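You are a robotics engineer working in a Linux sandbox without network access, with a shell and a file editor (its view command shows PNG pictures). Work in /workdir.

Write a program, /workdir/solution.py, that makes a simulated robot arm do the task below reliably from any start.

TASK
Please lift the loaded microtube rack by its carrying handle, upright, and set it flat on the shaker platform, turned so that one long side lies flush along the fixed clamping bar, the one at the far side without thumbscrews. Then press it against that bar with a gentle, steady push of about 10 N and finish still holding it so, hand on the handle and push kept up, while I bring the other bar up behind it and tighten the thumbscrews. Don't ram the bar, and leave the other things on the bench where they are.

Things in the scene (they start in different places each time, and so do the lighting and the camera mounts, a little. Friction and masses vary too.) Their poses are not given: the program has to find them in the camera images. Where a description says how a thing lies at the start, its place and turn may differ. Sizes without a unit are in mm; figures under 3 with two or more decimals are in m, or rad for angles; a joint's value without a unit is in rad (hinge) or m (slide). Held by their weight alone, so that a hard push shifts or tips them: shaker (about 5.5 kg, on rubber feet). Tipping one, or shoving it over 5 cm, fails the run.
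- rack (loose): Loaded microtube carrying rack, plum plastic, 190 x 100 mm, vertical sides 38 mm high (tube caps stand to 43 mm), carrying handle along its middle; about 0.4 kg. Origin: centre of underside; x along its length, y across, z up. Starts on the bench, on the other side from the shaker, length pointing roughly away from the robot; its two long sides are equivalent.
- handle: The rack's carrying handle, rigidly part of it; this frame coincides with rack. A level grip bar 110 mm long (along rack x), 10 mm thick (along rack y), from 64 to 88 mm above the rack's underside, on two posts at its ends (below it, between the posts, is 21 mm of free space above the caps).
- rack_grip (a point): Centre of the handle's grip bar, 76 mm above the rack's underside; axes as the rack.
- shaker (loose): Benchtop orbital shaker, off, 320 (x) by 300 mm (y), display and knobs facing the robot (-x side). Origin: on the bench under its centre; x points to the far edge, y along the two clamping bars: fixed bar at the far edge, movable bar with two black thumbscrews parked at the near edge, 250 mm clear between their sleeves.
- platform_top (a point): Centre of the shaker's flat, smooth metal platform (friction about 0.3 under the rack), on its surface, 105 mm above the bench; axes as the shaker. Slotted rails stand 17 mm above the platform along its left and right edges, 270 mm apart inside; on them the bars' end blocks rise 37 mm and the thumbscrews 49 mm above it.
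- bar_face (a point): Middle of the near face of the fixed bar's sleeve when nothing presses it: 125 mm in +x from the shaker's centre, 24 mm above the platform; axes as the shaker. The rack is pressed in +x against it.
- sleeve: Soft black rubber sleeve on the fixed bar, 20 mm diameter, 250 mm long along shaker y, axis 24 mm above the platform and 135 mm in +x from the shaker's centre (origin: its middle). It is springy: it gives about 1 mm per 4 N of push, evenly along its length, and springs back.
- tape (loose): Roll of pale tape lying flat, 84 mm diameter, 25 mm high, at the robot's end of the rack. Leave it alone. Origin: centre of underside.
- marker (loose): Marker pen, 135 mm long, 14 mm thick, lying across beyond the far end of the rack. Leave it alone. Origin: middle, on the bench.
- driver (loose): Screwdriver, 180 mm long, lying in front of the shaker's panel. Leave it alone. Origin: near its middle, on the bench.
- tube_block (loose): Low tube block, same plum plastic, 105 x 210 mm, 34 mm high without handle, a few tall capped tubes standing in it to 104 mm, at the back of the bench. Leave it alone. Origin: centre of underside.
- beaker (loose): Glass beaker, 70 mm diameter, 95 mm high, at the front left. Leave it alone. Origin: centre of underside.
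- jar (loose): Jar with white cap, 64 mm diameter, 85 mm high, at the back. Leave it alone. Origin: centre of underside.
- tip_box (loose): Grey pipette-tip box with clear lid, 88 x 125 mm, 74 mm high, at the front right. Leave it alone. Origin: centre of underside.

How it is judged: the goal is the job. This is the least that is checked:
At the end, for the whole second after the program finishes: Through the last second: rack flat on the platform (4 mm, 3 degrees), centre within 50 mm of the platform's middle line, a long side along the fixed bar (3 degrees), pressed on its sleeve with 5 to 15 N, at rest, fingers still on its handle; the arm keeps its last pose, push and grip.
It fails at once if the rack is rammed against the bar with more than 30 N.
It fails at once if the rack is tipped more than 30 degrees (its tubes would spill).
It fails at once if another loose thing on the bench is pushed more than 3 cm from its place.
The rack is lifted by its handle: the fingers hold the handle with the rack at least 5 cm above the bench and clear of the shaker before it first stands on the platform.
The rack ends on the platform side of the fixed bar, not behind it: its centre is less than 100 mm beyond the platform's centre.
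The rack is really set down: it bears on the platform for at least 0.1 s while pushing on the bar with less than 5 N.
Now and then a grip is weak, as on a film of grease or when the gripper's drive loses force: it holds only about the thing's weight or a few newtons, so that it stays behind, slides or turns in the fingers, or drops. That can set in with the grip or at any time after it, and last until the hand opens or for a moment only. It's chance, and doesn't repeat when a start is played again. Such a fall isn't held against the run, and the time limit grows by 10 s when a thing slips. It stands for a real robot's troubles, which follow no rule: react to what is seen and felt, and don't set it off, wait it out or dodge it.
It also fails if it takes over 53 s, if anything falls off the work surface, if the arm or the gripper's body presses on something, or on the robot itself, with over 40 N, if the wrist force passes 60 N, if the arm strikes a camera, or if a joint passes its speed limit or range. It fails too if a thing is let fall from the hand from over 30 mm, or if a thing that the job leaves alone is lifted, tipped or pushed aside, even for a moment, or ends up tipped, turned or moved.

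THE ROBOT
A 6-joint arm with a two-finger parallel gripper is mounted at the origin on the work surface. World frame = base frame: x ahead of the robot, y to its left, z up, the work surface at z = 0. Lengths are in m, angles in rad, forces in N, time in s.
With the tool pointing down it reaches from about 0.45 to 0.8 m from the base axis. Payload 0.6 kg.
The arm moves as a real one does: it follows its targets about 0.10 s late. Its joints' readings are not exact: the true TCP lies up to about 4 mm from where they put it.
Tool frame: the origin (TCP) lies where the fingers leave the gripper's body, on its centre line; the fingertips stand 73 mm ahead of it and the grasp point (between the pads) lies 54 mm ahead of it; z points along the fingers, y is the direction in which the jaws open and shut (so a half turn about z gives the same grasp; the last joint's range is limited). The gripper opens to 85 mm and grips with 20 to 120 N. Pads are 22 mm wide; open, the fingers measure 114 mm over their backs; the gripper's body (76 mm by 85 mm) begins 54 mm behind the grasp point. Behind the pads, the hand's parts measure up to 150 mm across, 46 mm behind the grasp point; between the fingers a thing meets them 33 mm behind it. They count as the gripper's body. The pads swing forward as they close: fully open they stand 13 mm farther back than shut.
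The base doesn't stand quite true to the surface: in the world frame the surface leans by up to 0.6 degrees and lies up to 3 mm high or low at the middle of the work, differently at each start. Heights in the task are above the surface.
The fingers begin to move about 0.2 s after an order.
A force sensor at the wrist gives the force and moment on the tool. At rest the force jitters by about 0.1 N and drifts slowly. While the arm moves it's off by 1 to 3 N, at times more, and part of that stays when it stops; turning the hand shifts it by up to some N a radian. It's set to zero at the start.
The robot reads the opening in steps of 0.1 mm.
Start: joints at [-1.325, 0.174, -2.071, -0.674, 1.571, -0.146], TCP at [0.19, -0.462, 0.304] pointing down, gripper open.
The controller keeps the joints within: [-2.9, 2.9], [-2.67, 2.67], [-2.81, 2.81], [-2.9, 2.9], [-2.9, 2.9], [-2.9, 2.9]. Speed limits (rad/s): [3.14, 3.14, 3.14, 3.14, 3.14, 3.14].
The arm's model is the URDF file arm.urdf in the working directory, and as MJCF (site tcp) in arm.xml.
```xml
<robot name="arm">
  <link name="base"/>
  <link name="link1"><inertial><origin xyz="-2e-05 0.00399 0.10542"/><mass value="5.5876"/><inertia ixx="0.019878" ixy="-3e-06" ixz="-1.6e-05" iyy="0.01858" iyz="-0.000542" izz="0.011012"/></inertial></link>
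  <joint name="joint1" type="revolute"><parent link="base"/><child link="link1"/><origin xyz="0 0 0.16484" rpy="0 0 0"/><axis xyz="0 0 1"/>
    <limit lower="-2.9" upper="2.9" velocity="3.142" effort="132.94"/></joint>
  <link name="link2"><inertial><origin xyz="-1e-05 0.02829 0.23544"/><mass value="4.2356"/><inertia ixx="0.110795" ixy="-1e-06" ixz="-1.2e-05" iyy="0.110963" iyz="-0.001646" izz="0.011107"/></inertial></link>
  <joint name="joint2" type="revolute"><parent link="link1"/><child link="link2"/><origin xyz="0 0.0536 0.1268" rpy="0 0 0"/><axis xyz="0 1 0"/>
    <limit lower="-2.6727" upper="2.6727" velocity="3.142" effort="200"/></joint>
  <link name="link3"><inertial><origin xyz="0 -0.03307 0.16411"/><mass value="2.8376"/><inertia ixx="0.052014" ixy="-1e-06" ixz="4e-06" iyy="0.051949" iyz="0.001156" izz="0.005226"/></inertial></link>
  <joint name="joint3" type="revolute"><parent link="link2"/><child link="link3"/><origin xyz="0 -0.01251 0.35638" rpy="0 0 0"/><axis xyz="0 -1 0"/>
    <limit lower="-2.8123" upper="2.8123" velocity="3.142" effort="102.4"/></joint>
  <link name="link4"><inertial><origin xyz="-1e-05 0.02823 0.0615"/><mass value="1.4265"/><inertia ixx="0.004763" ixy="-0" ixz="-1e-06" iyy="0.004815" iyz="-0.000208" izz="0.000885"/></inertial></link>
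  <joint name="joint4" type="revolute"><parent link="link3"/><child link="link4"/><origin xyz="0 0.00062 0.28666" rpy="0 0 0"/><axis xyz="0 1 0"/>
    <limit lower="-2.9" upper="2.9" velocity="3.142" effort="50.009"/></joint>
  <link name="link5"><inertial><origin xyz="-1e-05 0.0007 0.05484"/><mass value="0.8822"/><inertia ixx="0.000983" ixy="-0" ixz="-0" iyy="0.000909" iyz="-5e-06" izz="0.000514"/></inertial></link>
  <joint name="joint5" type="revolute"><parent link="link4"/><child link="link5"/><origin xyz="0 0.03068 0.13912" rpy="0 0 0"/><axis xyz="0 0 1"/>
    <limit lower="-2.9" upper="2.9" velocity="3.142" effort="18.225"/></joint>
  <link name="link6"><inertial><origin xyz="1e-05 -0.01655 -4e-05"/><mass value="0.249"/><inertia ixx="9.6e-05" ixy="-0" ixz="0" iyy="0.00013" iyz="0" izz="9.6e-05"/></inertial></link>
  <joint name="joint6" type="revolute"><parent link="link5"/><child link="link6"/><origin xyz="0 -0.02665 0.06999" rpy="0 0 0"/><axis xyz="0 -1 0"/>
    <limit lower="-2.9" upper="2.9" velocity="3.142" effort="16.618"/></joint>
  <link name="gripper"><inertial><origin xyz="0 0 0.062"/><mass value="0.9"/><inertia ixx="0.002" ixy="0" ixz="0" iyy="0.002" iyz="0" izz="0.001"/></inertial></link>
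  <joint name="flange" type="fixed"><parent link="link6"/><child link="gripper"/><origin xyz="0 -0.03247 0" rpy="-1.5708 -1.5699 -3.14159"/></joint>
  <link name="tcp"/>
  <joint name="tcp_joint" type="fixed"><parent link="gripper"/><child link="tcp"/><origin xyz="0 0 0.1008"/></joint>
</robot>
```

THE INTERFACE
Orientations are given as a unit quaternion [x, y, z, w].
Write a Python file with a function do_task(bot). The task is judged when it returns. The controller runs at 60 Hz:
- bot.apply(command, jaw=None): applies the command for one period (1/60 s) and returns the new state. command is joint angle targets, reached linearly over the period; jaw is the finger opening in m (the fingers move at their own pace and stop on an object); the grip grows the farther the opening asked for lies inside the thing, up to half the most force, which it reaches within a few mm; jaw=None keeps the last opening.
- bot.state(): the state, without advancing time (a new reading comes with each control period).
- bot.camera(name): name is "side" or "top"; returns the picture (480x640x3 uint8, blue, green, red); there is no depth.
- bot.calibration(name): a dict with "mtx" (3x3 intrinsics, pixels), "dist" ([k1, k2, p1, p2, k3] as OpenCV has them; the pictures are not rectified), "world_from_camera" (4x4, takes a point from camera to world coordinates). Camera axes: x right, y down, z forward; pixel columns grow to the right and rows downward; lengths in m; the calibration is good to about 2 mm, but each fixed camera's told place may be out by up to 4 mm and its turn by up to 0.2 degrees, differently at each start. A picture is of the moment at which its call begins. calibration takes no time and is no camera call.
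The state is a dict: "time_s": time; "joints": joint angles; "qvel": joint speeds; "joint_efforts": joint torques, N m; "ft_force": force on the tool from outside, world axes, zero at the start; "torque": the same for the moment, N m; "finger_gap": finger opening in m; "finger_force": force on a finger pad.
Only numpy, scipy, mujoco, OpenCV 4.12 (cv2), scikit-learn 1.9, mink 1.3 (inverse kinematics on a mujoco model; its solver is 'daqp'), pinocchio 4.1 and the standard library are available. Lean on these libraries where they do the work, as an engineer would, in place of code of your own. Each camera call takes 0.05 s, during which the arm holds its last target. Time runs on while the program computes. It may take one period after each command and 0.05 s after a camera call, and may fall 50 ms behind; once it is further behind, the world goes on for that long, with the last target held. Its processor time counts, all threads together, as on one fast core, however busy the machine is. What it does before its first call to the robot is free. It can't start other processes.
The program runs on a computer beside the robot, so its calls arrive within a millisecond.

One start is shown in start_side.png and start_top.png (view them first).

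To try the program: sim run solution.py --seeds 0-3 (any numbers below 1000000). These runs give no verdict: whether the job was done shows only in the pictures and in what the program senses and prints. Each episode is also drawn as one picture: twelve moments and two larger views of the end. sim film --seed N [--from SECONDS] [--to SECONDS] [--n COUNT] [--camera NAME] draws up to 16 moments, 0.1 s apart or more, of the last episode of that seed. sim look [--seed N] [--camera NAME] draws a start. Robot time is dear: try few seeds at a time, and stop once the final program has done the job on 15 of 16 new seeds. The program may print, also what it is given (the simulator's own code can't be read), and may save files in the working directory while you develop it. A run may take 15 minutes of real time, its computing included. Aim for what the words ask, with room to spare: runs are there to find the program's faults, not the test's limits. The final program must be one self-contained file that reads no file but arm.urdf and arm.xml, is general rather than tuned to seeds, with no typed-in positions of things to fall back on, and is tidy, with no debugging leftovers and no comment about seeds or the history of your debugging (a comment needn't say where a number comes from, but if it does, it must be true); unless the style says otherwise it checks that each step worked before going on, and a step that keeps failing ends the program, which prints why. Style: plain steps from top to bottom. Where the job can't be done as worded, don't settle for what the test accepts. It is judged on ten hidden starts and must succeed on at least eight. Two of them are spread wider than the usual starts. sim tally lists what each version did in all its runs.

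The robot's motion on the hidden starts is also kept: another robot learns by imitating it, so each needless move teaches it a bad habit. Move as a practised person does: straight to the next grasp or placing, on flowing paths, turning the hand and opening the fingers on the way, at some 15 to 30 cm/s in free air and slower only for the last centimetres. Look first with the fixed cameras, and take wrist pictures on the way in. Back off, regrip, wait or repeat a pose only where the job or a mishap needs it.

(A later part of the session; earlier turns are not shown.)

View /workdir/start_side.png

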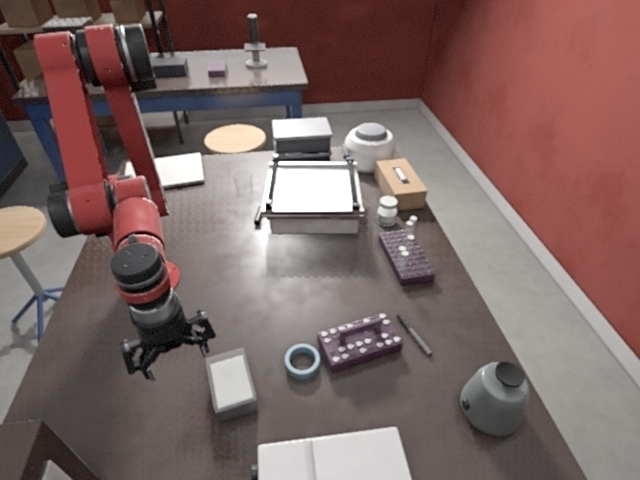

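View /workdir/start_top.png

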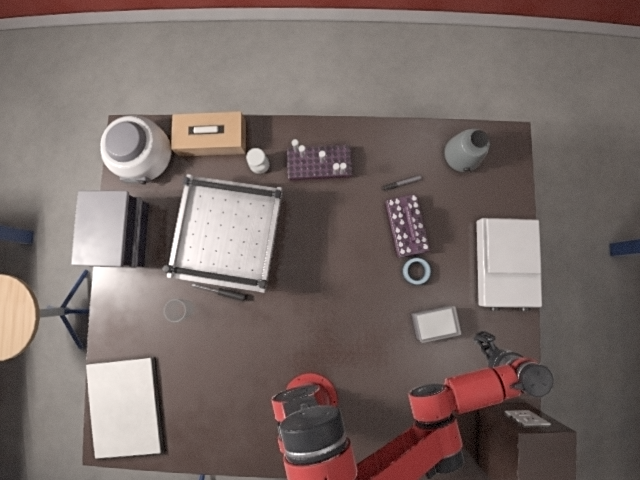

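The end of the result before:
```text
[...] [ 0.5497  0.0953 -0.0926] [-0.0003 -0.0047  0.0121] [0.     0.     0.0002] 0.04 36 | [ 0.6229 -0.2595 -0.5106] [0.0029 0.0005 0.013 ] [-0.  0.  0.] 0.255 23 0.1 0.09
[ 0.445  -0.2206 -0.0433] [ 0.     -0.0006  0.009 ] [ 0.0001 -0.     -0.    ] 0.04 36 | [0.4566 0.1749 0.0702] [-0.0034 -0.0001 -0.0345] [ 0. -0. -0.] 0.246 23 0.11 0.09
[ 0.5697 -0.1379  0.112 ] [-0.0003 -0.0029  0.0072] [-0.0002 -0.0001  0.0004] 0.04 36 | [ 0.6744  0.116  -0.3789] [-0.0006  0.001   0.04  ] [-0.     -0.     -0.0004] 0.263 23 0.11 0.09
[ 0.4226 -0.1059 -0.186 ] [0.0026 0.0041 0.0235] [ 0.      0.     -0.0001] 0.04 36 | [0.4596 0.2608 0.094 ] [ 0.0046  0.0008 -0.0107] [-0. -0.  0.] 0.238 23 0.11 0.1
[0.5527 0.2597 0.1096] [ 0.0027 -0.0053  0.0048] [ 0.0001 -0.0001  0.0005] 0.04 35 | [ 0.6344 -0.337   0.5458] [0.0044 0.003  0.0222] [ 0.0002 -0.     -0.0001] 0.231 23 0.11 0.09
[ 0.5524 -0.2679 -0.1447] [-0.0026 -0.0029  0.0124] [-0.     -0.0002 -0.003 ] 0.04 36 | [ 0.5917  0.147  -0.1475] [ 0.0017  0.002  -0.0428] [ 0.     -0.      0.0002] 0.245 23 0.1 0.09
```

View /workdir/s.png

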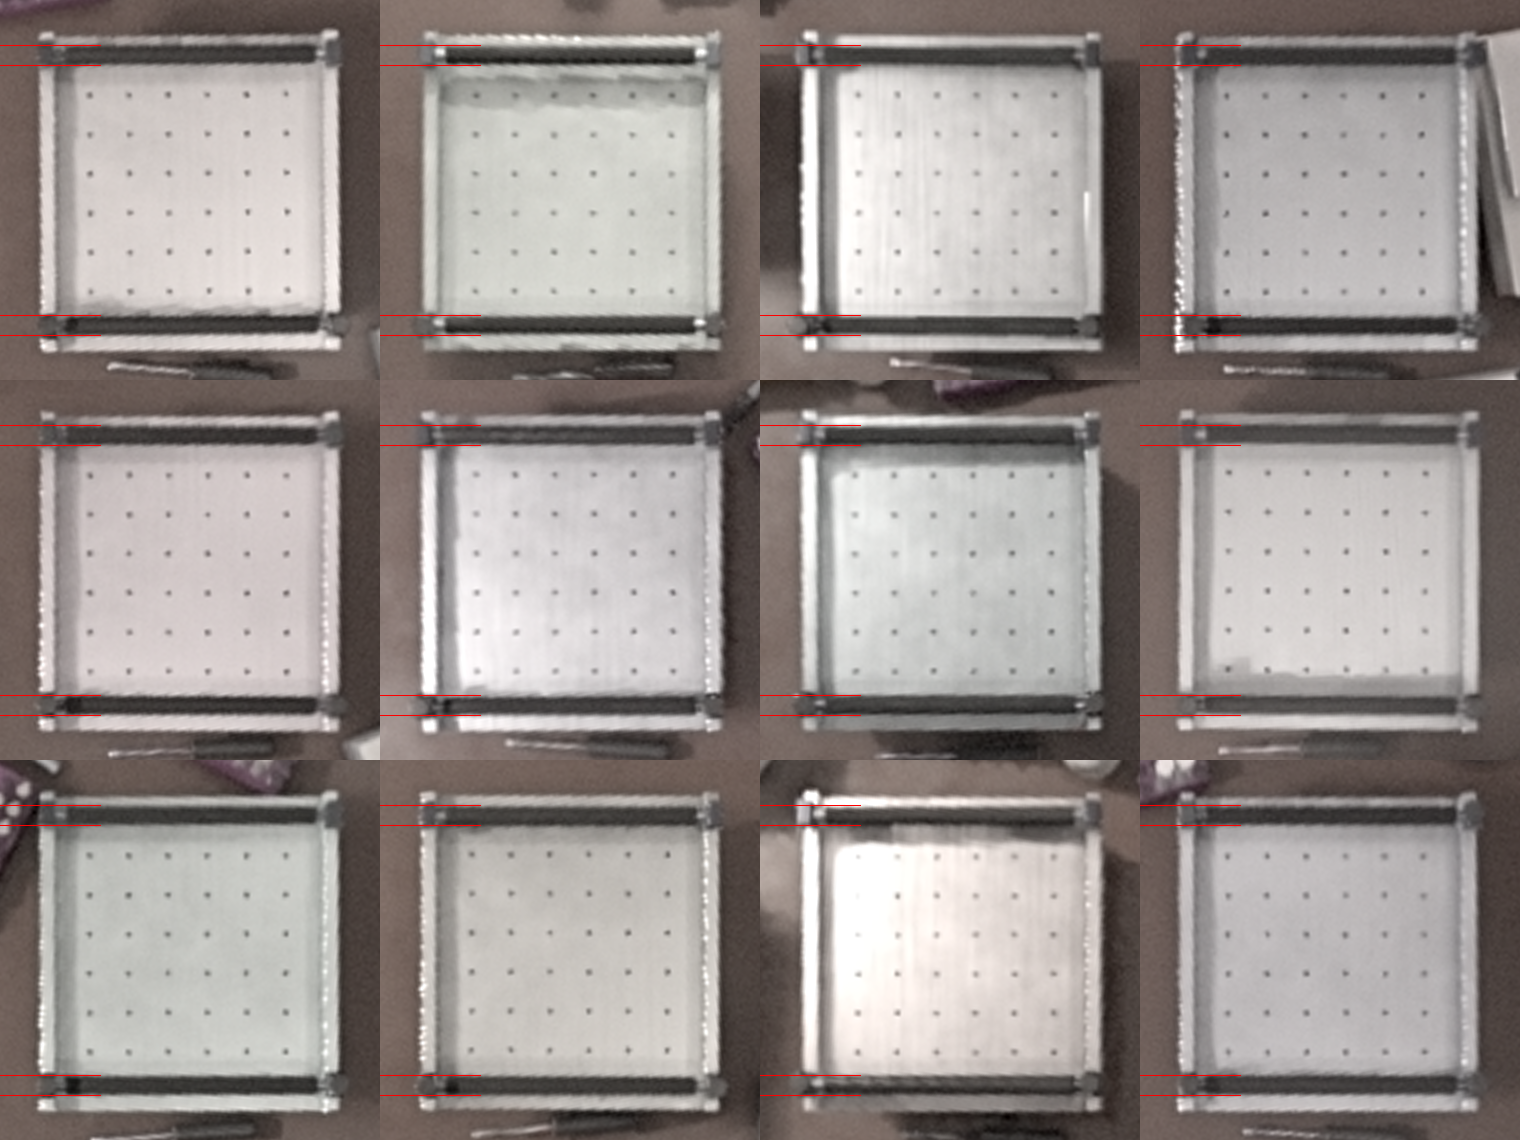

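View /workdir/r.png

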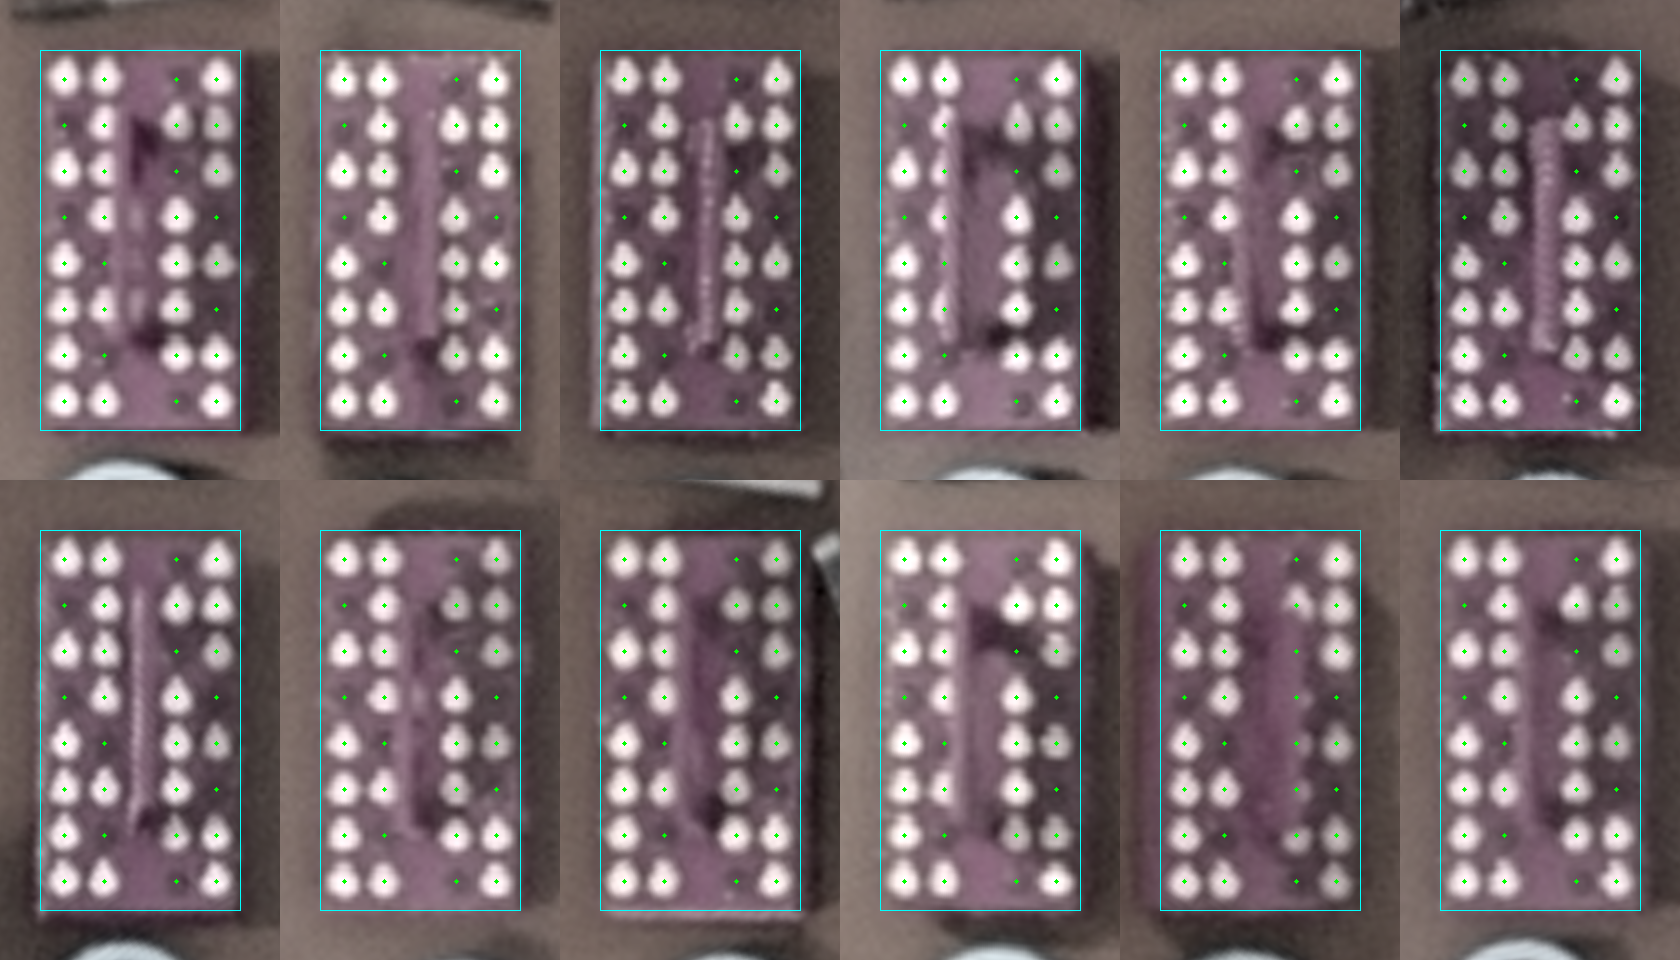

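```bash
cd /workdir; mkdir -p logs; cat vis.py > proto.py; cat >> proto.py <<'E'

import mujoco, mink, pickle, time
from scipy.interpolate import BSpline
DT=1/60
model=mujoco.MjModel.from_xml_path("arm.xml")
def down(yaw): return Rotation.from_euler("z",yaw)*Rotation.from_euler("y",np.pi)
class Arm:
    def __init__(s,bot):
        s.bot=bot; s.st=bot.state(); s.cfg=mink.Configuration(model); s.cfg.update(s.st["joints"]); s.meas=mink.Configuration(model)
        s.task=mink.FrameTask("tcp","site",1.0,1.0)
        T=s.cfg.get_transform_frame_to_world("tcp","site").as_matrix()
        s.pose=np.array([*(T[:3,3]+.054*T[:3,2]),np.arctan2(-T[0,1],T[1,1])]); s.log=[]; s.ph=""; print(T.round(3),s.pose)
    def step(s,pose,jaw=None):
        s.pose=np.array(pose); R=down(pose[3]).as_matrix()
        s.task.set_target(mink.SE3.from_rotation_and_translation(mink.SO3.from_matrix(R),s.pose[:3]-.054*R[:,2]))
        for _ in range(2): s.cfg.integrate_inplace(mink.solve_ik(s.cfg,[s.task],DT,"daqp",1e-8),DT)
        s.st=s.bot.apply(s.cfg.q,jaw); s.meas.update(s.st["joints"]); T=s.meas.get_transform_frame_to_world("tcp","site").as_matrix()
        s.log.append(dict(s.st,ph=s.ph,cmd=s.pose.copy(),qc=s.cfg.q.copy(),T=T))
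    def hold(s,t,jaw=None):
        for _ in range(int(t/DT)): s.step(s.pose,jaw)
    def path(s,pts,vend=0.0,jaw=None):
        pts=np.vstack([s.pose,pts]); k=min(2,len(pts)-1)
        kn=np.r_[[0]*k,np.linspace(0,1,len(pts)-k+1),[1]*k]
        c=BSpline(kn,pts,k)(np.linspace(0,1,400))
        d=np.r_[0,np.cumsum(np.linalg.norm(np.diff(c,axis=0)*[1,1,1,.15],axis=1))]
        v=np.minimum(.28,np.minimum(np.sqrt(2*.5*d),np.sqrt(vend**2+2*.35*(d[-1]-d))))
        t=np.r_[0,np.cumsum(np.diff(d)/((v[1:]+v[:-1])/2))]
        for ti in np.arange(DT,t[-1]+DT,DT): s.step([np.interp(ti,t,x) for x in c.T],jaw)
def near(y,ref): return ref+(y-ref+np.pi/2)%np.pi-np.pi/2
def do_task(bot):
    img=bot.camera("top"); cal=bot.calibration("top")
    sh=find_shaker(img,cal)[1]; rk=find_rack(img,cal)[1]; print(sh,rk)
    a=Arm(bot); p=a.pose
    y=near(rk[2],p[3]+np.arctan2(rk[1],rk[0])-np.arctan2(p[1],p[0]))
    a.ph="approach"; a.path([[*rk[:2],.25,y],[*rk[:2],.15,y],[*rk[:2],.074,y]],jaw=.04)
    a.hold(.2); a.ph="close"; a.hold(1.0,0.0)
    ex=np.array([np.cos(sh[2]),np.sin(sh[2]),0,0]); y2=near(sh[2]+np.pi/2,y); g=np.array([*sh[:2],0,y2])+ex*.06
    up=np.array([0,0,1,0.]); p=a.pose
    a.ph="carry"; a.path([p+up*.12,p+up*.2,g+up*.274,g+up*.23,g+up*.189])
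    a.ph="hover"; a.hold(.6); f0=a.st["ft_force"].copy()
    a.ph="lower"
    for i in range(200):
        a.step(a.pose-up*.008*DT)
        if a.st["ft_force"][2]-f0[2]>3: break
    a.ph="stand"; a.hold(.6)
    a.ph="push"
    for i in range(300):
        a.step(a.pose+ex*.008*DT)
        if -(a.st["ft_force"]-f0)@ex[:3]>10: break
    a.ph="hold"; a.hold(2)
    pickle.dump(dict(log=a.log,sh=sh,rk=rk,top=bot.camera("top"),side=bot.camera("side"),cal=cal,scal=bot.calibration("side")),open(f"logs/{rk[0]:.3f}.pkl","wb"))
E
sim run proto.py --seeds 0; ls logs pics; python -c "import matplotlib"
```

```text
seed 0: ran (16.35 s, 0.23 s of it while the program computed)
  peaks (forces smoothed over 0.04 s; joint_speed as a share of its limit): {'wrist_N': 17.53, 'joint_speed': 0.42}
  printed:
    [ 0.48286378 -0.15456918 -0.19009145] [0.57783531 0.22322738 0.00267051]
    [[ 0.381 -0.925 -0.004  0.19 ]
     [-0.924 -0.381  0.014 -0.458]
     [-0.014 -0.002 -1.     0.299]
     [ 0.     0.     0.     1.   ]] [ 0.18931123 -0.45761971  0.24478352  1.96165606]
seed 0 drawn, picture: /workdir/pics/film_13_0.png
1 run
logs:
0.578.pkl

pics:
film_13_0.png
Traceback (most recent call last):
  File "<string>", line 1, in <module>
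    import matplotlib
ModuleNotFoundError: No module named 'matplotlib'
```

View /workdir/pics/film_13_0.png

```bash
cd /workdir; cat > show.py <<'E'
import pickle,sys,numpy as np
from scipy.spatial.transform import Rotation as Ro
np.set_printoptions(precision=2,suppress=True,linewidth=220,floatmode='fixed',sign=' ')
d=pickle.load(open(sys.argv[1],'rb')); n=int(sys.argv[2]); Rs=Ro.from_euler('z',d['sh'][2]).as_matrix()
f=lambda v,p=1:' '.join(f'{x:6.{p}f}' for x in v)
for l in d['log'][::n]:
    if len(sys.argv)>3 and not float(sys.argv[3])<=l['time_s']<=float(sys.argv[4]): continue
    T=l['T']; g=T[:3,3]+.054*T[:3,2]; o=np.r_[d['sh'][:2],0]
    print(f"{l['time_s']:5.2f} {l['ph'][:6]:6}",f((l['cmd'][:3]-o)@Rs*1e3),'|',f((g-l['cmd'][:3])@Rs*1e3),'|F',f(l['ft_force']@Rs),'|M',f(l['torque']@Rs,2),f"|{l['finger_gap']*1e3:5.1f} {l['finger_force']:5.1f}|",f((l['joints']-l['qc'])*1e3,0))
E
python show.py logs/0.578.pkl 6
```

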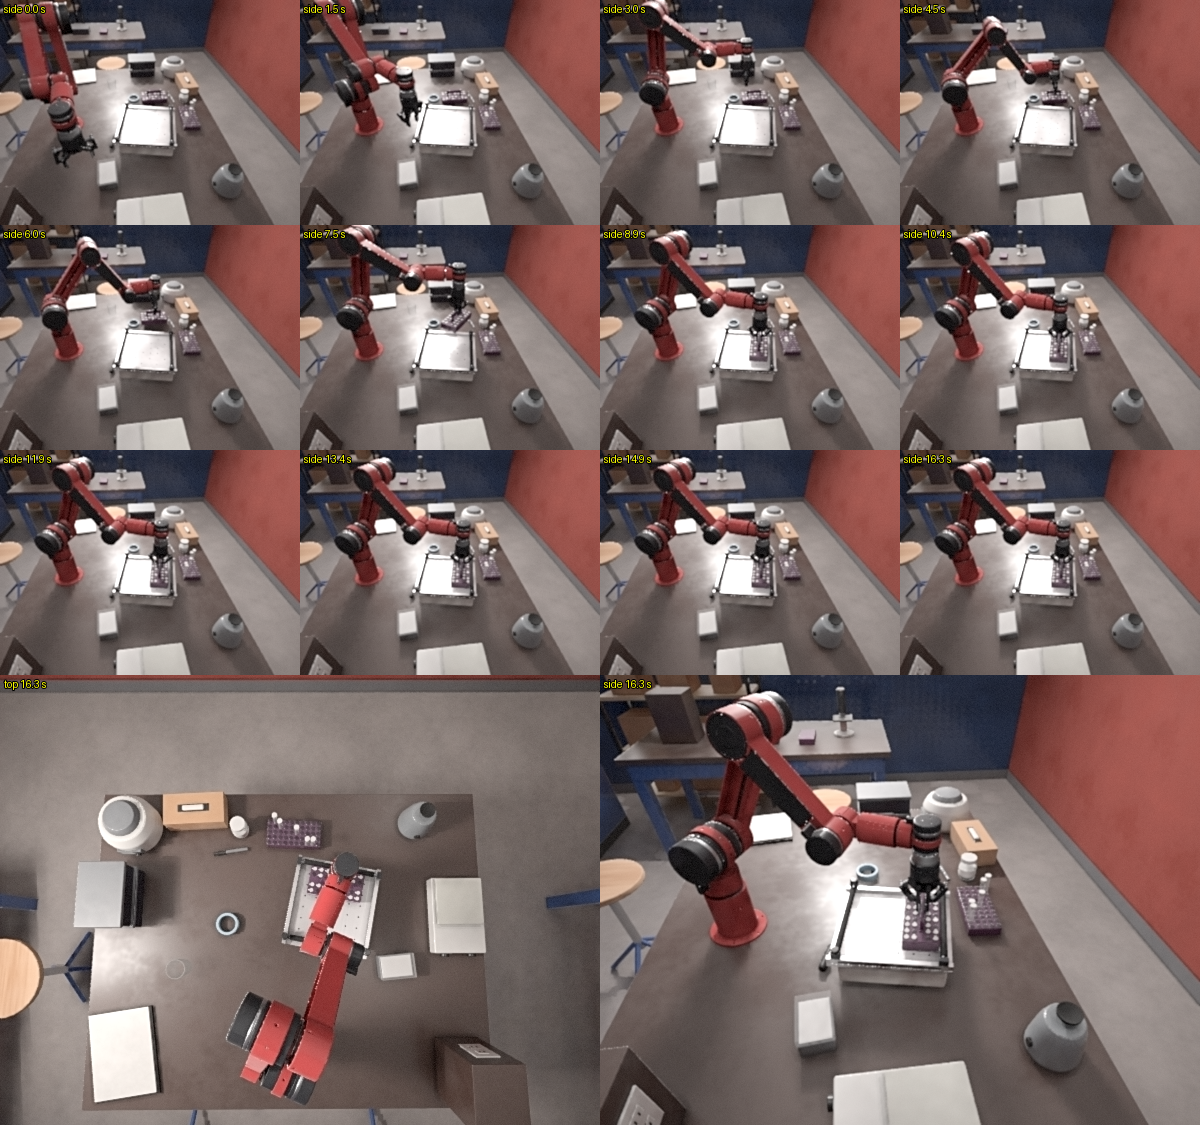

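```text
 0.30 approa -230.8 -352.4  244.8 |   -0.2   -0.7    0.0 |F   -0.2   -0.0   -0.1 |M   0.00   0.00   0.01 | 85.4   0.0|     -1      3     17     29     -0      0
 0.40 approa -229.4 -348.2  244.8 |   -2.5   -1.9   -1.9 |F   -1.3    0.1    0.8 |M  -0.01   0.07   0.00 | 85.4   0.0|     -6      5      7     11     -0      0
 0.50 approa -227.2 -341.9  244.9 |   -3.8   -2.7   -4.0 |F   -0.5    0.0   -1.0 |M   0.01   0.03  -0.00 | 84.0   0.0|     -9     10      5      7     -0      1
 0.60 approa -223.1 -329.8  244.9 |   -4.3  -10.0   -0.8 |F   -0.5   -1.2    0.4 |M  -0.06   0.01  -0.00 | 70.9   0.0|    -17     17     19      5     -0      0
 0.70 approa -217.3 -312.9  245.0 |   -5.5  -14.0   -0.8 |F   -1.0   -0.7   -0.2 |M  -0.02   0.02  -0.00 | 56.5   0.0|    -24     23     26      6     -0     -0
 0.80 approa -210.0 -291.4  245.1 |   -6.6  -18.2   -0.4 |F   -0.8   -0.4   -0.2 |M  -0.03   0.02   0.00 | 41.5   0.0|    -32     28     31      5     -0     -3
 0.90 approa -201.3 -266.0  245.2 |   -7.7  -21.4   -0.3 |F   -0.6   -0.9   -0.2 |M  -0.01   0.02   0.00 | 40.0   0.0|    -40     31     33      4     -0     -6
 1.00 approa -192.5 -240.2  245.3 |   -7.8  -21.8   -0.1 |F   -0.1    0.1   -0.7 |M   0.01   0.01  -0.01 | 40.0   0.0|    -44     28     30      2      0     -9
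 1.10 approa -183.7 -214.3  245.3 |   -7.8  -21.8    0.1 |F   -0.2    0.0   -0.3 |M  -0.00   0.02   0.00 | 40.0   0.0|    -47     25     25      1     -0    -12
 1.20 approa -174.9 -188.5  245.2 |   -7.8  -21.9    0.4 |F    0.3    0.8   -0.5 |M   0.03   0.01   0.00 | 40.0   0.0|    -50     22     21     -1     -0    -15
 1.30 approa -166.1 -162.6  245.2 |   -7.6  -22.1    0.8 |F   -1.0   -0.4   -0.2 |M   0.01   0.01  -0.00 | 40.0   0.0|    -52     17     17     -3     -0    -18
 1.40 approa -157.3 -136.8  245.1 |   -7.7  -22.1    0.8 |F   -0.4    1.0   -0.5 |M   0.01   0.02   0.02 | 40.0   0.0|    -55     13     13     -3      0    -20
 1.50 approa -148.5 -110.9  244.9 |   -7.8  -22.1    0.9 |F   -0.3    0.7   -0.2 |M   0.02   0.03   0.01 | 40.0   0.0|    -57      8      8     -2      0    -23
 1.60 approa -139.7  -85.1  244.7 |   -7.8  -22.2    1.0 |F   -0.5    0.8   -0.1 |M  -0.00   0.02   0.01 | 40.0   0.0|    -59      2      4     -1     -0    -24
 1.70 approa -130.9  -59.2  244.4 |   -7.9  -22.2    1.0 |F   -0.3   -0.2   -0.2 |M   0.02   0.03  -0.01 | 40.0   0.0|    -60     -3     -0      0     -0    -26
 1.80 approa -122.1  -33.4  244.0 |   -8.3  -22.1    0.9 |F   -0.7    0.0   -0.5 |M  -0.00   0.02  -0.00 | 40.0   0.0|    -61     -9     -5      3     -0    -26
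 1.90 approa -113.3   -7.5  243.6 |   -8.9  -21.8    0.7 |F   -0.1   -0.1   -0.2 |M   0.00   0.03   0.01 | 40.0   0.0|    -61    -16    -10      4     -0    -26
 2.00 approa -104.4   18.3  243.1 |   -9.0  -21.9    0.8 |F   -0.4   -0.3    0.2 |M   0.00   0.02   0.00 | 40.0   0.0|    -60    -21    -15      5      0    -26
 2.10 approa  -95.6   44.1  242.5 |   -9.0  -22.0    0.9 |F   -0.6   -0.2    0.4 |M  -0.00   0.03   0.01 | 40.0   0.0|    -59    -26    -19      6      0    -25
 2.20 approa  -86.8   70.0  241.8 |   -9.1  -22.1    0.9 |F   -1.4   -0.4   -0.0 |M   0.02   0.03   0.00 | 40.0   0.0|    -58    -29    -23      6      0    -23
 2.30 approa  -78.0   95.8  241.0 |   -9.2  -22.2    1.0 |F   -0.8    0.6    0.4 |M   0.01   0.02   0.00 | 40.0   0.0|    -56    -33    -28      5      0    -21
 2.40 approa  -69.2  121.7  240.1 |   -9.2  -22.2    1.1 |F   -0.5   -0.0   -0.6 |M   0.00   0.02   0.01 | 40.0   0.0|    -53    -36    -32      4      0    -19
 2.50 approa  -60.4  147.5  239.1 |   -9.3  -22.3    1.1 |F   -0.9   -0.3   -0.2 |M  -0.00   0.02   0.00 | 40.0   0.0|    -51    -38    -36      2      0    -17
 2.60 approa  -51.6  173.3  237.9 |   -9.3  -22.4    1.2 |F   -0.8   -0.7   -0.1 |M  -0.00   0.02  -0.00 | 40.0   0.0|    -48    -40    -40      1      0    -14
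 2.70 approa  -42.8  199.1  236.5 |   -9.3  -22.5    1.4 |F   -0.7    0.4   -0.8 |M  -0.01   0.03   0.02 | 40.0   0.0|    -45    -41    -44     -2      0    -11
 2.80 approa  -34.0  224.9  234.8 |   -9.0  -22.5    1.8 |F    0.2   -0.2   -0.7 |M  -0.01   0.02  -0.00 | 40.0   0.0|    -43    -43    -47     -5      0     -8
 2.90 approa  -25.2  250.7  232.9 |   -9.1  -22.5    1.8 |F    0.0   -0.6    0.2 |M  -0.00   0.01  -0.00 | 40.0   0.0|    -40    -44    -51     -8      0     -6
 3.00 approa  -16.4  276.5  230.6 |   -9.1  -22.6    2.0 |F   -0.7   -1.6    0.2 |M  -0.01   0.02   0.01 | 40.0   0.0|    -37    -45    -55    -10      0     -3
 3.10 approa   -7.7  302.2  227.7 |   -9.1  -22.6    2.2 |F   -0.2    0.6    0.4 |M  -0.01   0.01   0.00 | 40.0   0.0|    -35    -46    -58    -11      0     -1
 3.20 approa    1.1  327.8  224.1 |   -9.2  -22.5    2.7 |F   -0.9   -0.8   -0.0 |M  -0.00   0.03   0.01 | 40.0   0.0|    -33    -47    -61    -13     -0      2
 3.30 approa    9.7  353.3  219.3 |   -9.1  -22.4    3.8 |F   -0.4   -0.6   -0.3 |M  -0.00   0.02   0.01 | 40.0   0.0|    -30    -49    -63    -13      0      4
 3.40 approa   18.2  378.0  211.3 |   -8.8  -21.7    6.5 |F   -1.0   -0.7    0.6 |M  -0.01   0.04   0.00 | 40.0   0.0|    -27    -53    -62     -8      0      6
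 3.50 approa   21.9  388.9  189.2 |   -3.8   -8.0   20.3 |F    0.6    1.7    0.7 |M   0.11  -0.02   0.01 | 40.0   0.0|     -9    -54     -8     44      0      3
 3.60 approa   21.9  388.9  162.6 |   -0.3    2.1   25.2 |F   -0.8    0.9    0.2 |M   0.09  -0.00   0.01 | 40.0   0.0|      3    -48     22     65      1      1
 3.70 approa   21.9  388.9  139.4 |   -2.2    0.7   18.5 |F   -0.7   -0.8   -1.0 |M  -0.01   0.03  -0.01 | 40.0   0.0|      3    -42     13     61      0      0
 3.80 approa   21.9  388.9  119.8 |   -1.8    0.8   15.9 |F   -0.1   -0.6    0.0 |M  -0.01   0.01   0.01 | 40.0   0.0|      2    -38      8     50      0      0
 3.90 approa   21.9  388.9  103.6 |   -1.9    1.0   12.9 |F   -0.5   -0.5   -1.1 |M   0.02   0.03   0.00 | 40.0   0.0|      3    -32      4     40      0      0
 4.00 approa   21.9  388.9   91.0 |   -1.7    0.8    9.7 |F   -1.2   -0.1   -0.6 |M  -0.00   0.02   0.01 | 40.0   0.0|      2    -26      1     31      0      0
 4.10 approa   21.9  388.9   81.8 |   -1.8    1.0    6.7 |F   -0.5   -0.5   -0.5 |M   0.02   0.03  -0.00 | 40.0   0.0|      3    -18     -0     22      0      0
 4.20 approa   21.9  388.9   76.2 |   -1.3    0.9    4.0 |F   -0.5   -0.3   -0.1 |M   0.01   0.03  -0.00 | 40.0   0.0|      2    -11     -0     14      0      0
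 4.30 approa   21.9  388.9   74.1 |   -0.8    0.6    1.3 |F   -0.4   -0.3   -0.4 |M   0.01   0.02   0.01 | 40.0   0.0|      1     -4     -0      5      0     -0
 4.40 approa   21.9  388.9   74.0 |   -0.4    0.4    0.0 |F   -1.0   -0.3   -0.3 |M  -0.00   0.02   0.00 | 40.0   0.0|      1     -0     -0      1      0      0
 4.50 approa   21.9  388.9   74.0 |    0.1    0.4    0.5 |F   -0.3   -0.2    0.1 |M  -0.00   0.01  -0.00 | 40.0   0.0|      0     -1      0     -0      0      0
 4.60 close    21.9  388.9   74.0 |   -0.0    0.2    0.2 |F   -0.6   -0.1   -0.3 |M  -0.01   0.03  -0.00 | 40.0   0.0|      0     -0     -0      0      0     -0
 4.70 close    21.9  388.9   74.0 |    0.2    0.1    0.4 |F   -0.8   -0.1    0.0 |M   0.00   0.02   0.00 | 40.0   0.0|      0     -1      0     -0      0     -0
 4.80 close    21.9  388.9   74.0 |    0.1    0.1    0.3 |F   -0.6   -0.2   -0.4 |M  -0.00   0.03   0.01 | 29.2   0.0|      0     -1     -0     -0      0      0
 4.90 close    21.9  388.9   74.0 |    0.7   -0.8    0.5 |F   -0.2   -2.3    0.6 |M  -0.31   0.02   0.00 | 14.2   0.7|     -1     -1      0     -0     -2      0
 5.00 close    21.9  388.9   74.0 |    0.7   -0.3    0.7 |F   -0.5   -1.0    0.6 |M  -0.07  -0.00  -0.01 |  9.2  62.5|     -1     -1      0     -1     -1     -0
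 5.10 close    21.9  388.9   74.0 |    0.7   -0.3    0.6 |F   -1.6   -1.6    2.4 |M  -0.10   0.21  -0.01 |  9.2  62.8|     -1     -1      0     -1     -1     -0
 5.20 close    21.9  388.9   74.0 |    0.7   -0.3    0.7 |F   -2.6   -1.8    3.4 |M  -0.16   0.36  -0.01 |  9.2  63.0|     -1     -1      0     -1     -1     -0
 5.30 close    21.9  388.9   74.0 |    0.7   -0.4    0.7 |F   -2.5   -2.0    4.0 |M  -0.19   0.39  -0.01 |  9.2  63.0|     -1     -1      0     -1     -1     -0
 5.40 close    21.9  388.9   74.0 |    0.7   -0.3    0.6 |F   -3.2   -2.2    4.8 |M  -0.23   0.48   0.00 |  9.2  63.1|     -1     -1      0     -1     -1     -0
 5.50 close    21.9  388.9   74.0 |    0.8   -0.3    0.7 |F   -2.9   -2.2    4.6 |M  -0.20   0.44   0.00 |  9.2  63.1|     -1     -1      0     -1     -1     -0
 5.60 carry    21.9  388.9   76.0 |    0.8   -0.3   -1.4 |F   -2.2   -2.1    4.5 |M  -0.12   0.28   0.02 |  9.2  63.1|     -1      4      1     -6     -1     -0
 5.70 carry    21.9  388.9   82.4 |   -0.5   -0.8   -7.7 |F   -0.1    0.0   -2.7 |M   0.27  -0.40  -0.01 |  9.2  62.1|     -1     17     -0    -14     -0     -0
 5.80 carry    21.9  388.9   94.1 |   -3.0   -1.9  -15.4 |F   -1.3   -0.6   -7.0 |M  -0.05   0.12   0.00 |  9.2  61.6|     -0     30     -4    -21     -1     -0
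 5.90 carry    21.9  388.9  110.7 |   -2.2   -1.5  -18.1 |F   -0.5   -1.1   -4.5 |M   0.01  -0.01   0.02 |  9.2  61.6|     -1     37     -7    -35     -1     -0
 6.00 carry    21.9  388.9  132.4 |   -1.9   -1.4  -22.0 |F    0.2    0.4   -5.0 |M   0.01  -0.02  -0.00 |  9.2  61.6|     -1     45    -12    -49     -0     -0
 6.10 carry    21.9  388.9  158.9 |   -2.4   -1.6  -26.9 |F   -0.6    0.4   -5.3 |M   0.03   0.02   0.01 |  9.2  61.6|     -0     52    -20    -62     -0     -0
 6.20 carry    21.9  388.9  186.9 |   -2.1   -1.5  -27.8 |F   -0.7   -0.4   -4.7 |M   0.00  -0.01   0.01 |  9.2  61.6|     -1     50    -28    -69     -1     -0
 6.30 carry    21.9  388.9  214.9 |   -1.6   -1.2  -26.9 |F   -1.2   -1.0   -4.4 |M   0.02  -0.01   0.01 |  9.2  61.6|     -0     45    -34    -73     -0     -0
 6.40 carry    22.1  386.6  242.4 |   -2.0    1.1  -26.7 |F   -0.9   -0.4   -5.3 |M   0.01   0.00   0.01 |  9.2  61.6|      3     41    -37    -71     -0     12
 6.50 carry    24.1  365.9  256.8 |   -4.0   19.2  -13.8 |F   -2.8    3.5   -3.3 |M   0.50   0.19  -0.01 |  9.2  61.7|     31     36      3    -31      3     83
 6.60 carry    26.5  342.0  263.6 |   -2.3   22.4   -4.1 |F    0.1   -0.7   -2.6 |M   0.03  -0.11   0.00 |  9.2  61.8|     36     26     21    -11      1    105
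 6.70 carry    28.9  317.7  267.8 |   -3.7   21.8   -4.3 |F    0.2    0.1   -4.3 |M   0.03   0.05  -0.00 |  9.2  61.7|     37     23     20     -1      0    111
 6.80 carry    31.3  293.1  270.4 |   -3.8   21.6   -3.6 |F   -0.8   -0.7   -4.7 |M  -0.00   0.01   0.01 |  9.2  61.7|     37     20     18      3      0    113
 6.90 carry    33.7  268.6  272.2 |   -3.9   21.6   -2.5 |F   -1.1   -0.7   -2.9 |M   0.02   0.00  -0.00 |  9.2  61.7|     38     16     17      5      0    114
 7.00 carry    36.1  243.9  273.3 |   -4.2   21.6   -2.4 |F   -0.8   -0.2   -4.5 |M   0.01   0.01   0.01 |  9.2  61.7|     39     13     14      6      0    115
 7.10 carry    38.5  219.3  273.8 |   -4.1   21.7   -1.8 |F   -0.5    0.0   -4.0 |M   0.02   0.00   0.01 |  9.2  61.7|     39     10     12      7      0    116
 7.20 carry    40.9  194.7  274.0 |   -4.2   21.8   -1.4 |F   -1.0   -0.3   -4.6 |M   0.02   0.00   0.01 |  9.2  61.7|     40      7      9      7      0    116
 7.30 carry    43.3  170.0  273.9 |   -4.2   21.9   -1.2 |F   -0.6   -0.7   -5.0 |M  -0.01   0.01   0.01 |  9.2  61.7|     40      4      6      7      0    116
 7.40 carry    45.7  145.4  273.6 |   -4.2   22.0   -0.9 |F   -0.8   -0.4   -3.8 |M   0.00  -0.00   0.01 |  9.2  61.7|     40      2      3      6      0    117
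 7.50 carry    48.2  120.8  273.0 |   -4.2   22.1   -0.6 |F   -0.7   -0.5   -4.4 |M   0.01   0.01   0.01 |  9.2  61.7|     40     -1     -0      6      0    117
 7.60 carry    50.6   96.2  272.1 |   -4.2   22.2   -0.3 |F   -0.4   -0.5   -5.1 |M   0.01  -0.02   0.00 |  9.2  61.7|     40     -4     -3      6      0    116
 7.70 carry    53.0   71.6  270.6 |   -4.2   22.3    1.0 |F   -0.8   -0.3   -5.0 |M   0.01   0.02   0.02 |  9.2  61.7|     40     -9     -6      7      0    116
 7.80 carry    55.4   47.0  268.3 |   -4.5   22.4    1.5 |F   -0.4   -0.1   -4.5 |M   0.00   0.02  -0.01 |  9.2  61.7|     39    -13     -9      8      0    115
 7.90 carry    57.7   23.3  264.6 |   -4.7   21.7    2.4 |F   -0.7    0.0   -4.2 |M   0.01   0.01   0.01 |  9.2  61.7|     37    -17    -10     12      0    110
 8.00 carry    59.7    3.4  257.4 |   -3.9   18.2    6.1 |F   -1.0   -1.6   -4.1 |M  -0.07   0.02   0.01 |  9.2  61.7|     30    -22     -5     21     -0     94
 8.10 carry    60.0   -0.0  238.6 |   -1.0    2.4   18.0 |F    0.3   -3.8   -2.2 |M  -0.38  -0.05   0.02 |  9.2  61.7|      4    -34     23     54     -1     22
 8.20 carry    60.0   -0.0  221.7 |   -0.6   -0.4   16.8 |F   -0.5   -0.5   -4.2 |M   0.02  -0.03   0.01 |  9.2  61.8|     -1    -32     22     53     -0      3
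 8.30 carry    60.0   -0.0  208.3 |   -2.9   -0.1   10.2 |F   -0.5   -1.5   -6.3 |M  -0.06   0.12   0.01 |  9.2  61.7|     -1    -26     12     46     -0      1
 8.40 carry    60.0   -0.0  198.4 |   -1.9    0.2    8.2 |F   -0.2   -0.6   -4.5 |M   0.07  -0.02   0.01 |  9.2  61.7|     -1    -21      9     34      0      0
 8.50 carry    60.0   -0.0  192.1 |   -1.9   -0.1    5.1 |F   -0.3   -0.7   -5.3 |M  -0.00   0.04   0.01 |  9.2  61.7|     -1    -15      4     24      0      0
 8.60 carry    60.0   -0.0  189.4 |   -1.3   -0.1    2.0 |F   -0.3   -1.2   -5.4 |M  -0.01   0.02   0.01 |  9.2  61.7|     -1     -7      1     11      0      0
 8.70 hover    60.0   -0.0  189.0 |   -0.6   -0.1    0.4 |F   -0.3   -0.9   -5.0 |M   0.01   0.02   0.00 |  9.2  61.7|     -0     -2     -0      3      0      0
 8.80 hover    60.0   -0.0  189.0 |   -0.1   -0.1    0.6 |F   -0.2   -0.9   -4.5 |M   0.00   0.01   0.01 |  9.2  61.7|     -0     -1     -0      1      0     -0
 8.90 hover    60.0   -0.0  189.0 |   -0.1   -0.0    0.5 |F   -0.6   -0.9   -4.8 |M   0.01   0.02   0.01 |  9.2  61.7|     -0     -1     -0      1      0      0
 9.00 hover    60.0   -0.0  189.0 |   -0.1    0.0    0.3 |F   -0.5   -0.9   -4.7 |M   0.00   0.04   0.02 |  9.2  61.7|     -0     -1     -0      0      0      0
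 9.10 hover    60.0   -0.0  189.0 |   -0.0    0.0    0.2 |F   -0.6   -0.7   -4.6 |M  -0.00   0.02   0.02 |  9.2  61.7|     -0     -0     -0      0      0      0
 9.20 hover    60.0   -0.0  189.0 |   -0.1    0.0    0.1 |F   -0.5   -1.0   -4.7 |M  -0.00   0.03   0.01 |  9.2  61.7|     -0     -0     -0      0      0     -0
 9.30 lower    60.0   -0.0  188.5 |   -0.0    0.0    0.5 |F   -0.6   -1.0   -4.6 |M   0.01   0.05   0.01 |  9.2  61.7|     -0     -1      1      2      0      0
 9.40 lower    60.0   -0.0  187.7 |    0.3   -0.1    1.1 |F   -0.2   -1.0   -4.5 |M  -0.01   0.02   0.00 |  9.2  61.7|     -0     -2      1      2      0      0
 9.50 lower    60.0   -0.0  186.9 |    0.2    0.0    0.8 |F   -0.6   -1.0   -4.9 |M   0.01   0.01  -0.00 |  9.2  61.7|      0     -2      1      2      0     -0
 9.60 lower    60.0   -0.0  186.1 |    0.0    0.0    0.6 |F   -0.3   -1.1   -4.5 |M  -0.01   0.04   0.01 |  9.2  61.7|     -0     -1      1      2      0     -0
 9.70 lower    60.0   -0.0  185.3 |    0.1    0.0    0.7 |F   -0.4   -1.2   -4.5 |M  -0.01   0.02   0.01 |  9.2  61.7|      0     -1      1      2      0      0
 9.80 lower    60.0   -0.0  184.5 |    0.0    0.0    0.7 |F   -0.4   -0.9   -4.8 |M  -0.01   0.02   0.01 |  9.2  61.7|     -0     -1      1      2      0      0
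 9.90 lower    60.0   -0.0  183.7 |    0.0   -0.0    0.7 |F   -0.6   -0.9   -4.7 |M   0.00   0.03   0.02 |  9.2  61.7|     -0     -1      1      2     -0     -0
10.00 lower    60.0   -0.0  182.9 |    0.0    0.0    0.7 |F   -0.3   -1.1   -4.6 |M   0.01   0.04   0.02 |  9.2  61.7|      0     -2      1      2      0      0
10.10 lower    60.0   -0.0  182.1 |    0.0   -0.0    0.7 |F   -0.4   -1.1   -4.4 |M   0.00   0.03   0.01 |  9.2  61.7|     -0     -2      1      2      0     -0
10.20 lower    60.0   -0.0  181.3 |   -0.0    0.0    0.7 |F   -0.4   -1.0   -4.6 |M   0.01   0.02   0.02 |  9.2  61.7|      0     -2      1      2      0     -0
10.30 lower    60.0   -0.0  180.5 |    0.0   -0.0    0.7 |F   -0.2   -1.1   -4.4 |M   0.01   0.02  -0.01 |  9.2  61.7|     -0     -2      1      2      0      0
10.40 lower    60.0   -0.0  179.7 |    0.0    0.0    0.7 |F   -0.5   -0.8   -4.5 |M   0.01   0.02   0.01 |  9.2  61.7|      0     -2      1      2      0      0
10.50 lower    60.0   -0.0  178.9 |    0.0    0.0    0.7 |F   -0.3   -0.7   -4.4 |M   0.01   0.03   0.01 |  9.2  61.7|      0     -2      1      2     -0      0
10.60 lower    60.0   -0.0  178.1 |    0.0    0.0    0.7 |F   -0.2   -1.0   -3.7 |M  -0.00   0.08   0.02 |  9.2  61.7|      0     -2      1      2     -0     -0
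10.70 lower    60.0   -0.0  177.3 |    0.4   -0.1    1.3 |F   -0.8   -1.0   -1.9 |M   0.14   0.32   0.09 |  9.2  62.1|      0     -2      1      2      0     -0
10.80 stand    60.0   -0.0  177.1 |    0.6   -0.2    1.1 |F   -1.7   -1.5    0.0 |M   0.22   0.54   0.14 |  9.2  62.5|     -0     -1      1     -0      0     -1
10.90 stand    60.0   -0.0  177.1 |    0.7   -0.2    1.1 |F   -1.6   -1.5    1.0 |M   0.23   0.55   0.14 |  9.2  62.6|     -0     -1      1     -1      0     -1
11.00 stand    60.0   -0.0  177.1 |    0.6   -0.3    1.0 |F   -1.3   -1.7    1.0 |M   0.23   0.53   0.13 |  9.2  62.7|     -0     -1      1     -1      0     -1
11.10 stand    60.0   -0.0  177.1 |    0.7   -0.3    1.0 |F   -1.2   -2.2    1.9 |M   0.23   0.50   0.12 |  9.2  62.8|     -0     -1      1     -1      0     -1
11.20 stand    60.0   -0.0  177.1 |    0.7   -0.3    0.9 |F   -1.1   -2.1    2.3 |M   0.22   0.49   0.13 |  9.2  62.8|     -0     -1      1     -1      0     -1
11.30 stand    60.0   -0.0  177.1 |    0.7   -0.3    0.9 |F   -1.1   -2.3    2.8 |M   0.21   0.47   0.13 |  9.2  62.9|     -0     -1      1     -1     -0     -0
11.40 push     60.7    0.0  177.1 |    0.0   -0.3    0.9 |F   -1.3   -2.6    3.7 |M   0.20   0.51   0.12 |  9.2  63.1|     -1     -2     -2     -3     -0     -0
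11.50 push     61.5    0.0  177.1 |   -0.5   -0.3    0.8 |F   -4.0   -2.2    6.4 |M   0.28   0.95   0.13 |  9.2  63.7|     -1     -3     -3     -3     -0     -0
11.60 push     62.3    0.0  177.1 |   -0.5   -0.1    0.8 |F   -4.0   -1.7    6.9 |M   0.38   0.96   0.09 |  9.2  63.6|     -0     -3     -3     -3     -0     -0
11.70 push     63.1    0.0  177.1 |   -0.5    0.0    0.8 |F   -3.9   -1.5    6.8 |M   0.40   0.98   0.09 |  9.2  63.6|     -0     -3     -3     -3      0     -0
11.80 push     63.9    0.0  177.1 |   -0.5    0.1    0.8 |F   -3.6   -1.1    7.2 |M   0.44   0.99   0.07 |  9.2  63.7|     -0     -3     -3     -3      0     -0
11.90 push     64.7    0.0  177.1 |   -0.5    0.2    0.8 |F   -3.5   -1.2    6.8 |M   0.46   0.99   0.07 |  9.2  63.7|      0     -3     -3     -3      0     -0
12.00 push     65.5    0.0  177.1 |   -0.5    0.2    0.7 |F   -3.7   -1.1    7.0 |M   0.46   0.98   0.07 |  9.2  63.7|      0     -3     -3     -3      0     -0
12.10 push     66.3    0.0  177.1 |   -0.5    0.3    0.7 |F   -3.8   -1.2    6.8 |M   0.47   0.99   0.07 |  9.2  63.7|      0     -3     -3     -3      0     -0
12.20 push     67.1    0.0  177.1 |   -0.5    0.2    0.8 |F   -3.6   -1.0    7.2 |M   0.48   0.99   0.07 |  9.2  63.7|      0     -3     -3     -3      0     -0
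12.30 push     67.9    0.0  177.1 |   -0.5    0.2    0.8 |F   -4.2   -0.7    6.8 |M   0.49   0.99   0.06 |  9.2  63.7|      0     -3     -3     -3      0      0
12.40 push     68.7    0.0  177.1 |   -0.5    0.3    0.8 |F   -4.3   -0.8    7.2 |M   0.48   1.00   0.06 |  9.2  63.7|      0     -3     -3     -3      0      0
12.50 push     69.5    0.0  177.1 |   -0.5    0.3    0.8 |F   -3.7   -0.8    7.3 |M   0.48   0.99   0.06 |  9.2  63.7|      0     -3     -3     -3      0      0
12.60 push     70.3    0.0  177.1 |   -0.5    0.3    0.7 |F   -3.5   -0.7    7.3 |M   0.48   0.98   0.06 |  9.2  63.7|      0     -3     -3     -3      0     -0
12.70 push     71.1    0.0  177.1 |   -0.5    0.3    0.8 |F   -5.2   -0.6    8.0 |M   0.51   1.22   0.04 |  9.2  63.8|      0     -3     -4     -3      0      0
12.80 push     71.9    0.0  177.1 |   -0.7    0.3    0.7 |F   -7.4    0.1    9.7 |M   0.61   1.58  -0.04 |  9.2  64.1|      0     -3     -4     -3      0      1
12.90 push     72.7    0.0  177.1 |   -0.9    0.4    0.8 |F   -9.4    0.5   11.1 |M   0.69   1.95  -0.11 |  9.2  64.3|      0     -3     -4     -2      0      1
13.00 hold     73.1    0.0  177.1 |   -0.7    0.5    0.7 |F  -11.3    0.6   12.3 |M   0.78   2.30  -0.20 |  9.2  64.5|      0     -3     -3     -1      0      2
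13.10 hold     73.1    0.0  177.1 |   -0.5    0.5    0.7 |F  -12.0    0.8   12.6 |M   0.80   2.42  -0.21 |  9.2  64.6|      1     -3     -2     -1      0      2
13.20 hold     73.1    0.0  177.1 |   -0.5    0.6    0.7 |F  -11.9    0.9   13.0 |M   0.80   2.41  -0.21 |  9.2  64.6|      1     -3     -2     -1      0      2
13.30 hold     73.1    0.0  177.1 |   -0.5    0.6    0.7 |F  -12.1    0.6   12.5 |M   0.79   2.40  -0.21 |  9.2  64.6|      1     -3     -2     -1      0      2
13.40 hold     73.1    0.0  177.1 |   -0.5    0.6    0.7 |F  -12.1    0.7   12.9 |M   0.80   2.41  -0.21 |  9.2  64.6|      1     -3     -2     -1      0      2
13.50 hold     73.1    0.0  177.1 |   -0.5    0.6    0.7 |F  -11.9    0.7   12.8 |M   0.79   2.41  -0.21 |  9.2  64.6|      1     -3     -2     -1      0      2
13.60 hold     73.1    0.0  177.1 |   -0.5    0.6    0.7 |F  -12.2    0.6   13.0 |M   0.81   2.41  -0.21 |  9.2  64.6|      1     -3     -2     -1      0      2
13.70 hold     73.1    0.0  177.1 |   -0.5    0.5    0.7 |F  -11.9    0.8   12.9 |M   0.78   2.41  -0.19 |  9.2  64.6|      1     -3     -2     -1      0      2
13.80 hold     73.1    0.0  177.1 |   -0.5    0.6    0.7 |F  -12.2    0.6   12.9 |M   0.79   2.40  -0.21 |  9.2  64.6|      1     -3     -2     -1      0      2
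13.90 hold     73.1    0.0  177.1 |   -0.5    0.6    0.7 |F  -12.1    0.7   13.0 |M   0.78   2.41  -0.21 |  9.2  64.6|      1     -3     -2     -1      0      2
14.00 hold     73.1    0.0  177.1 |   -0.5    0.5    0.7 |F  -11.9    0.8   12.9 |M   0.79   2.41  -0.22 |  9.2  64.6|      1     -3     -2     -1      0      2
14.10 hold     73.1    0.0  177.1 |   -0.5    0.5    0.7 |F  -12.2    0.8   13.2 |M   0.80   2.41  -0.22 |  9.2  64.6|      1     -3     -2     -1      0      2
14.20 hold     73.1    0.0  177.1 |   -0.5    0.6    0.7 |F  -11.9    0.9   12.8 |M   0.80   2.40  -0.21 |  9.2  64.6|      1     -3     -2     -1      0      2
14.30 hold     73.1    0.0  177.1 |   -0.5    0.5    0.7 |F  -11.9    0.9   12.9 |M   0.79   2.40  -0.21 |  9.2  64.6|      1     -3     -2     -1      0      2
14.40 hold     73.1    0.0  177.1 |   -0.5    0.5    0.7 |F  -11.9    0.8   12.7 |M   0.79   2.41  -0.21 |  9.2  64.6|      1     -3     -2     -1      0      2
14.50 hold     73.1    0.0  177.1 |   -0.5    0.6    0.7 |F  -12.1    0.9   12.8 |M   0.80   2.40  -0.21 |  9.2  64.6|      1     -3     -2     -1      0      2
14.60 hold     73.1    0.0  177.1 |   -0.5    0.5    0.7 |F  -12.0    1.1   13.1 |M   0.79   2.41  -0.20 |  9.2  64.6|      1     -3     -2     -1      0      2
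14.70 hold     73.1    0.0  177.1 |   -0.5    0.6    0.7 |F  -11.9    0.6   13.2 |M   0.79   2.41  -0.21 |  9.2  64.6|      1     -3     -2     -1      0      2
14.80 hold     73.1    0.0  177.1 |   -0.5    0.5    0.7 |F  -12.1    0.6   12.8 |M   0.80   2.41  -0.21 |  9.2  64.6|      1     -3     -2     -1      0      2
14.90 hold     73.1    0.0  177.1 |   -0.5    0.5    0.7 |F  -12.2    0.6   13.0 |M   0.78   2.42  -0.21 |  9.2  64.6|      1     -3     -2     -1      0      2
```

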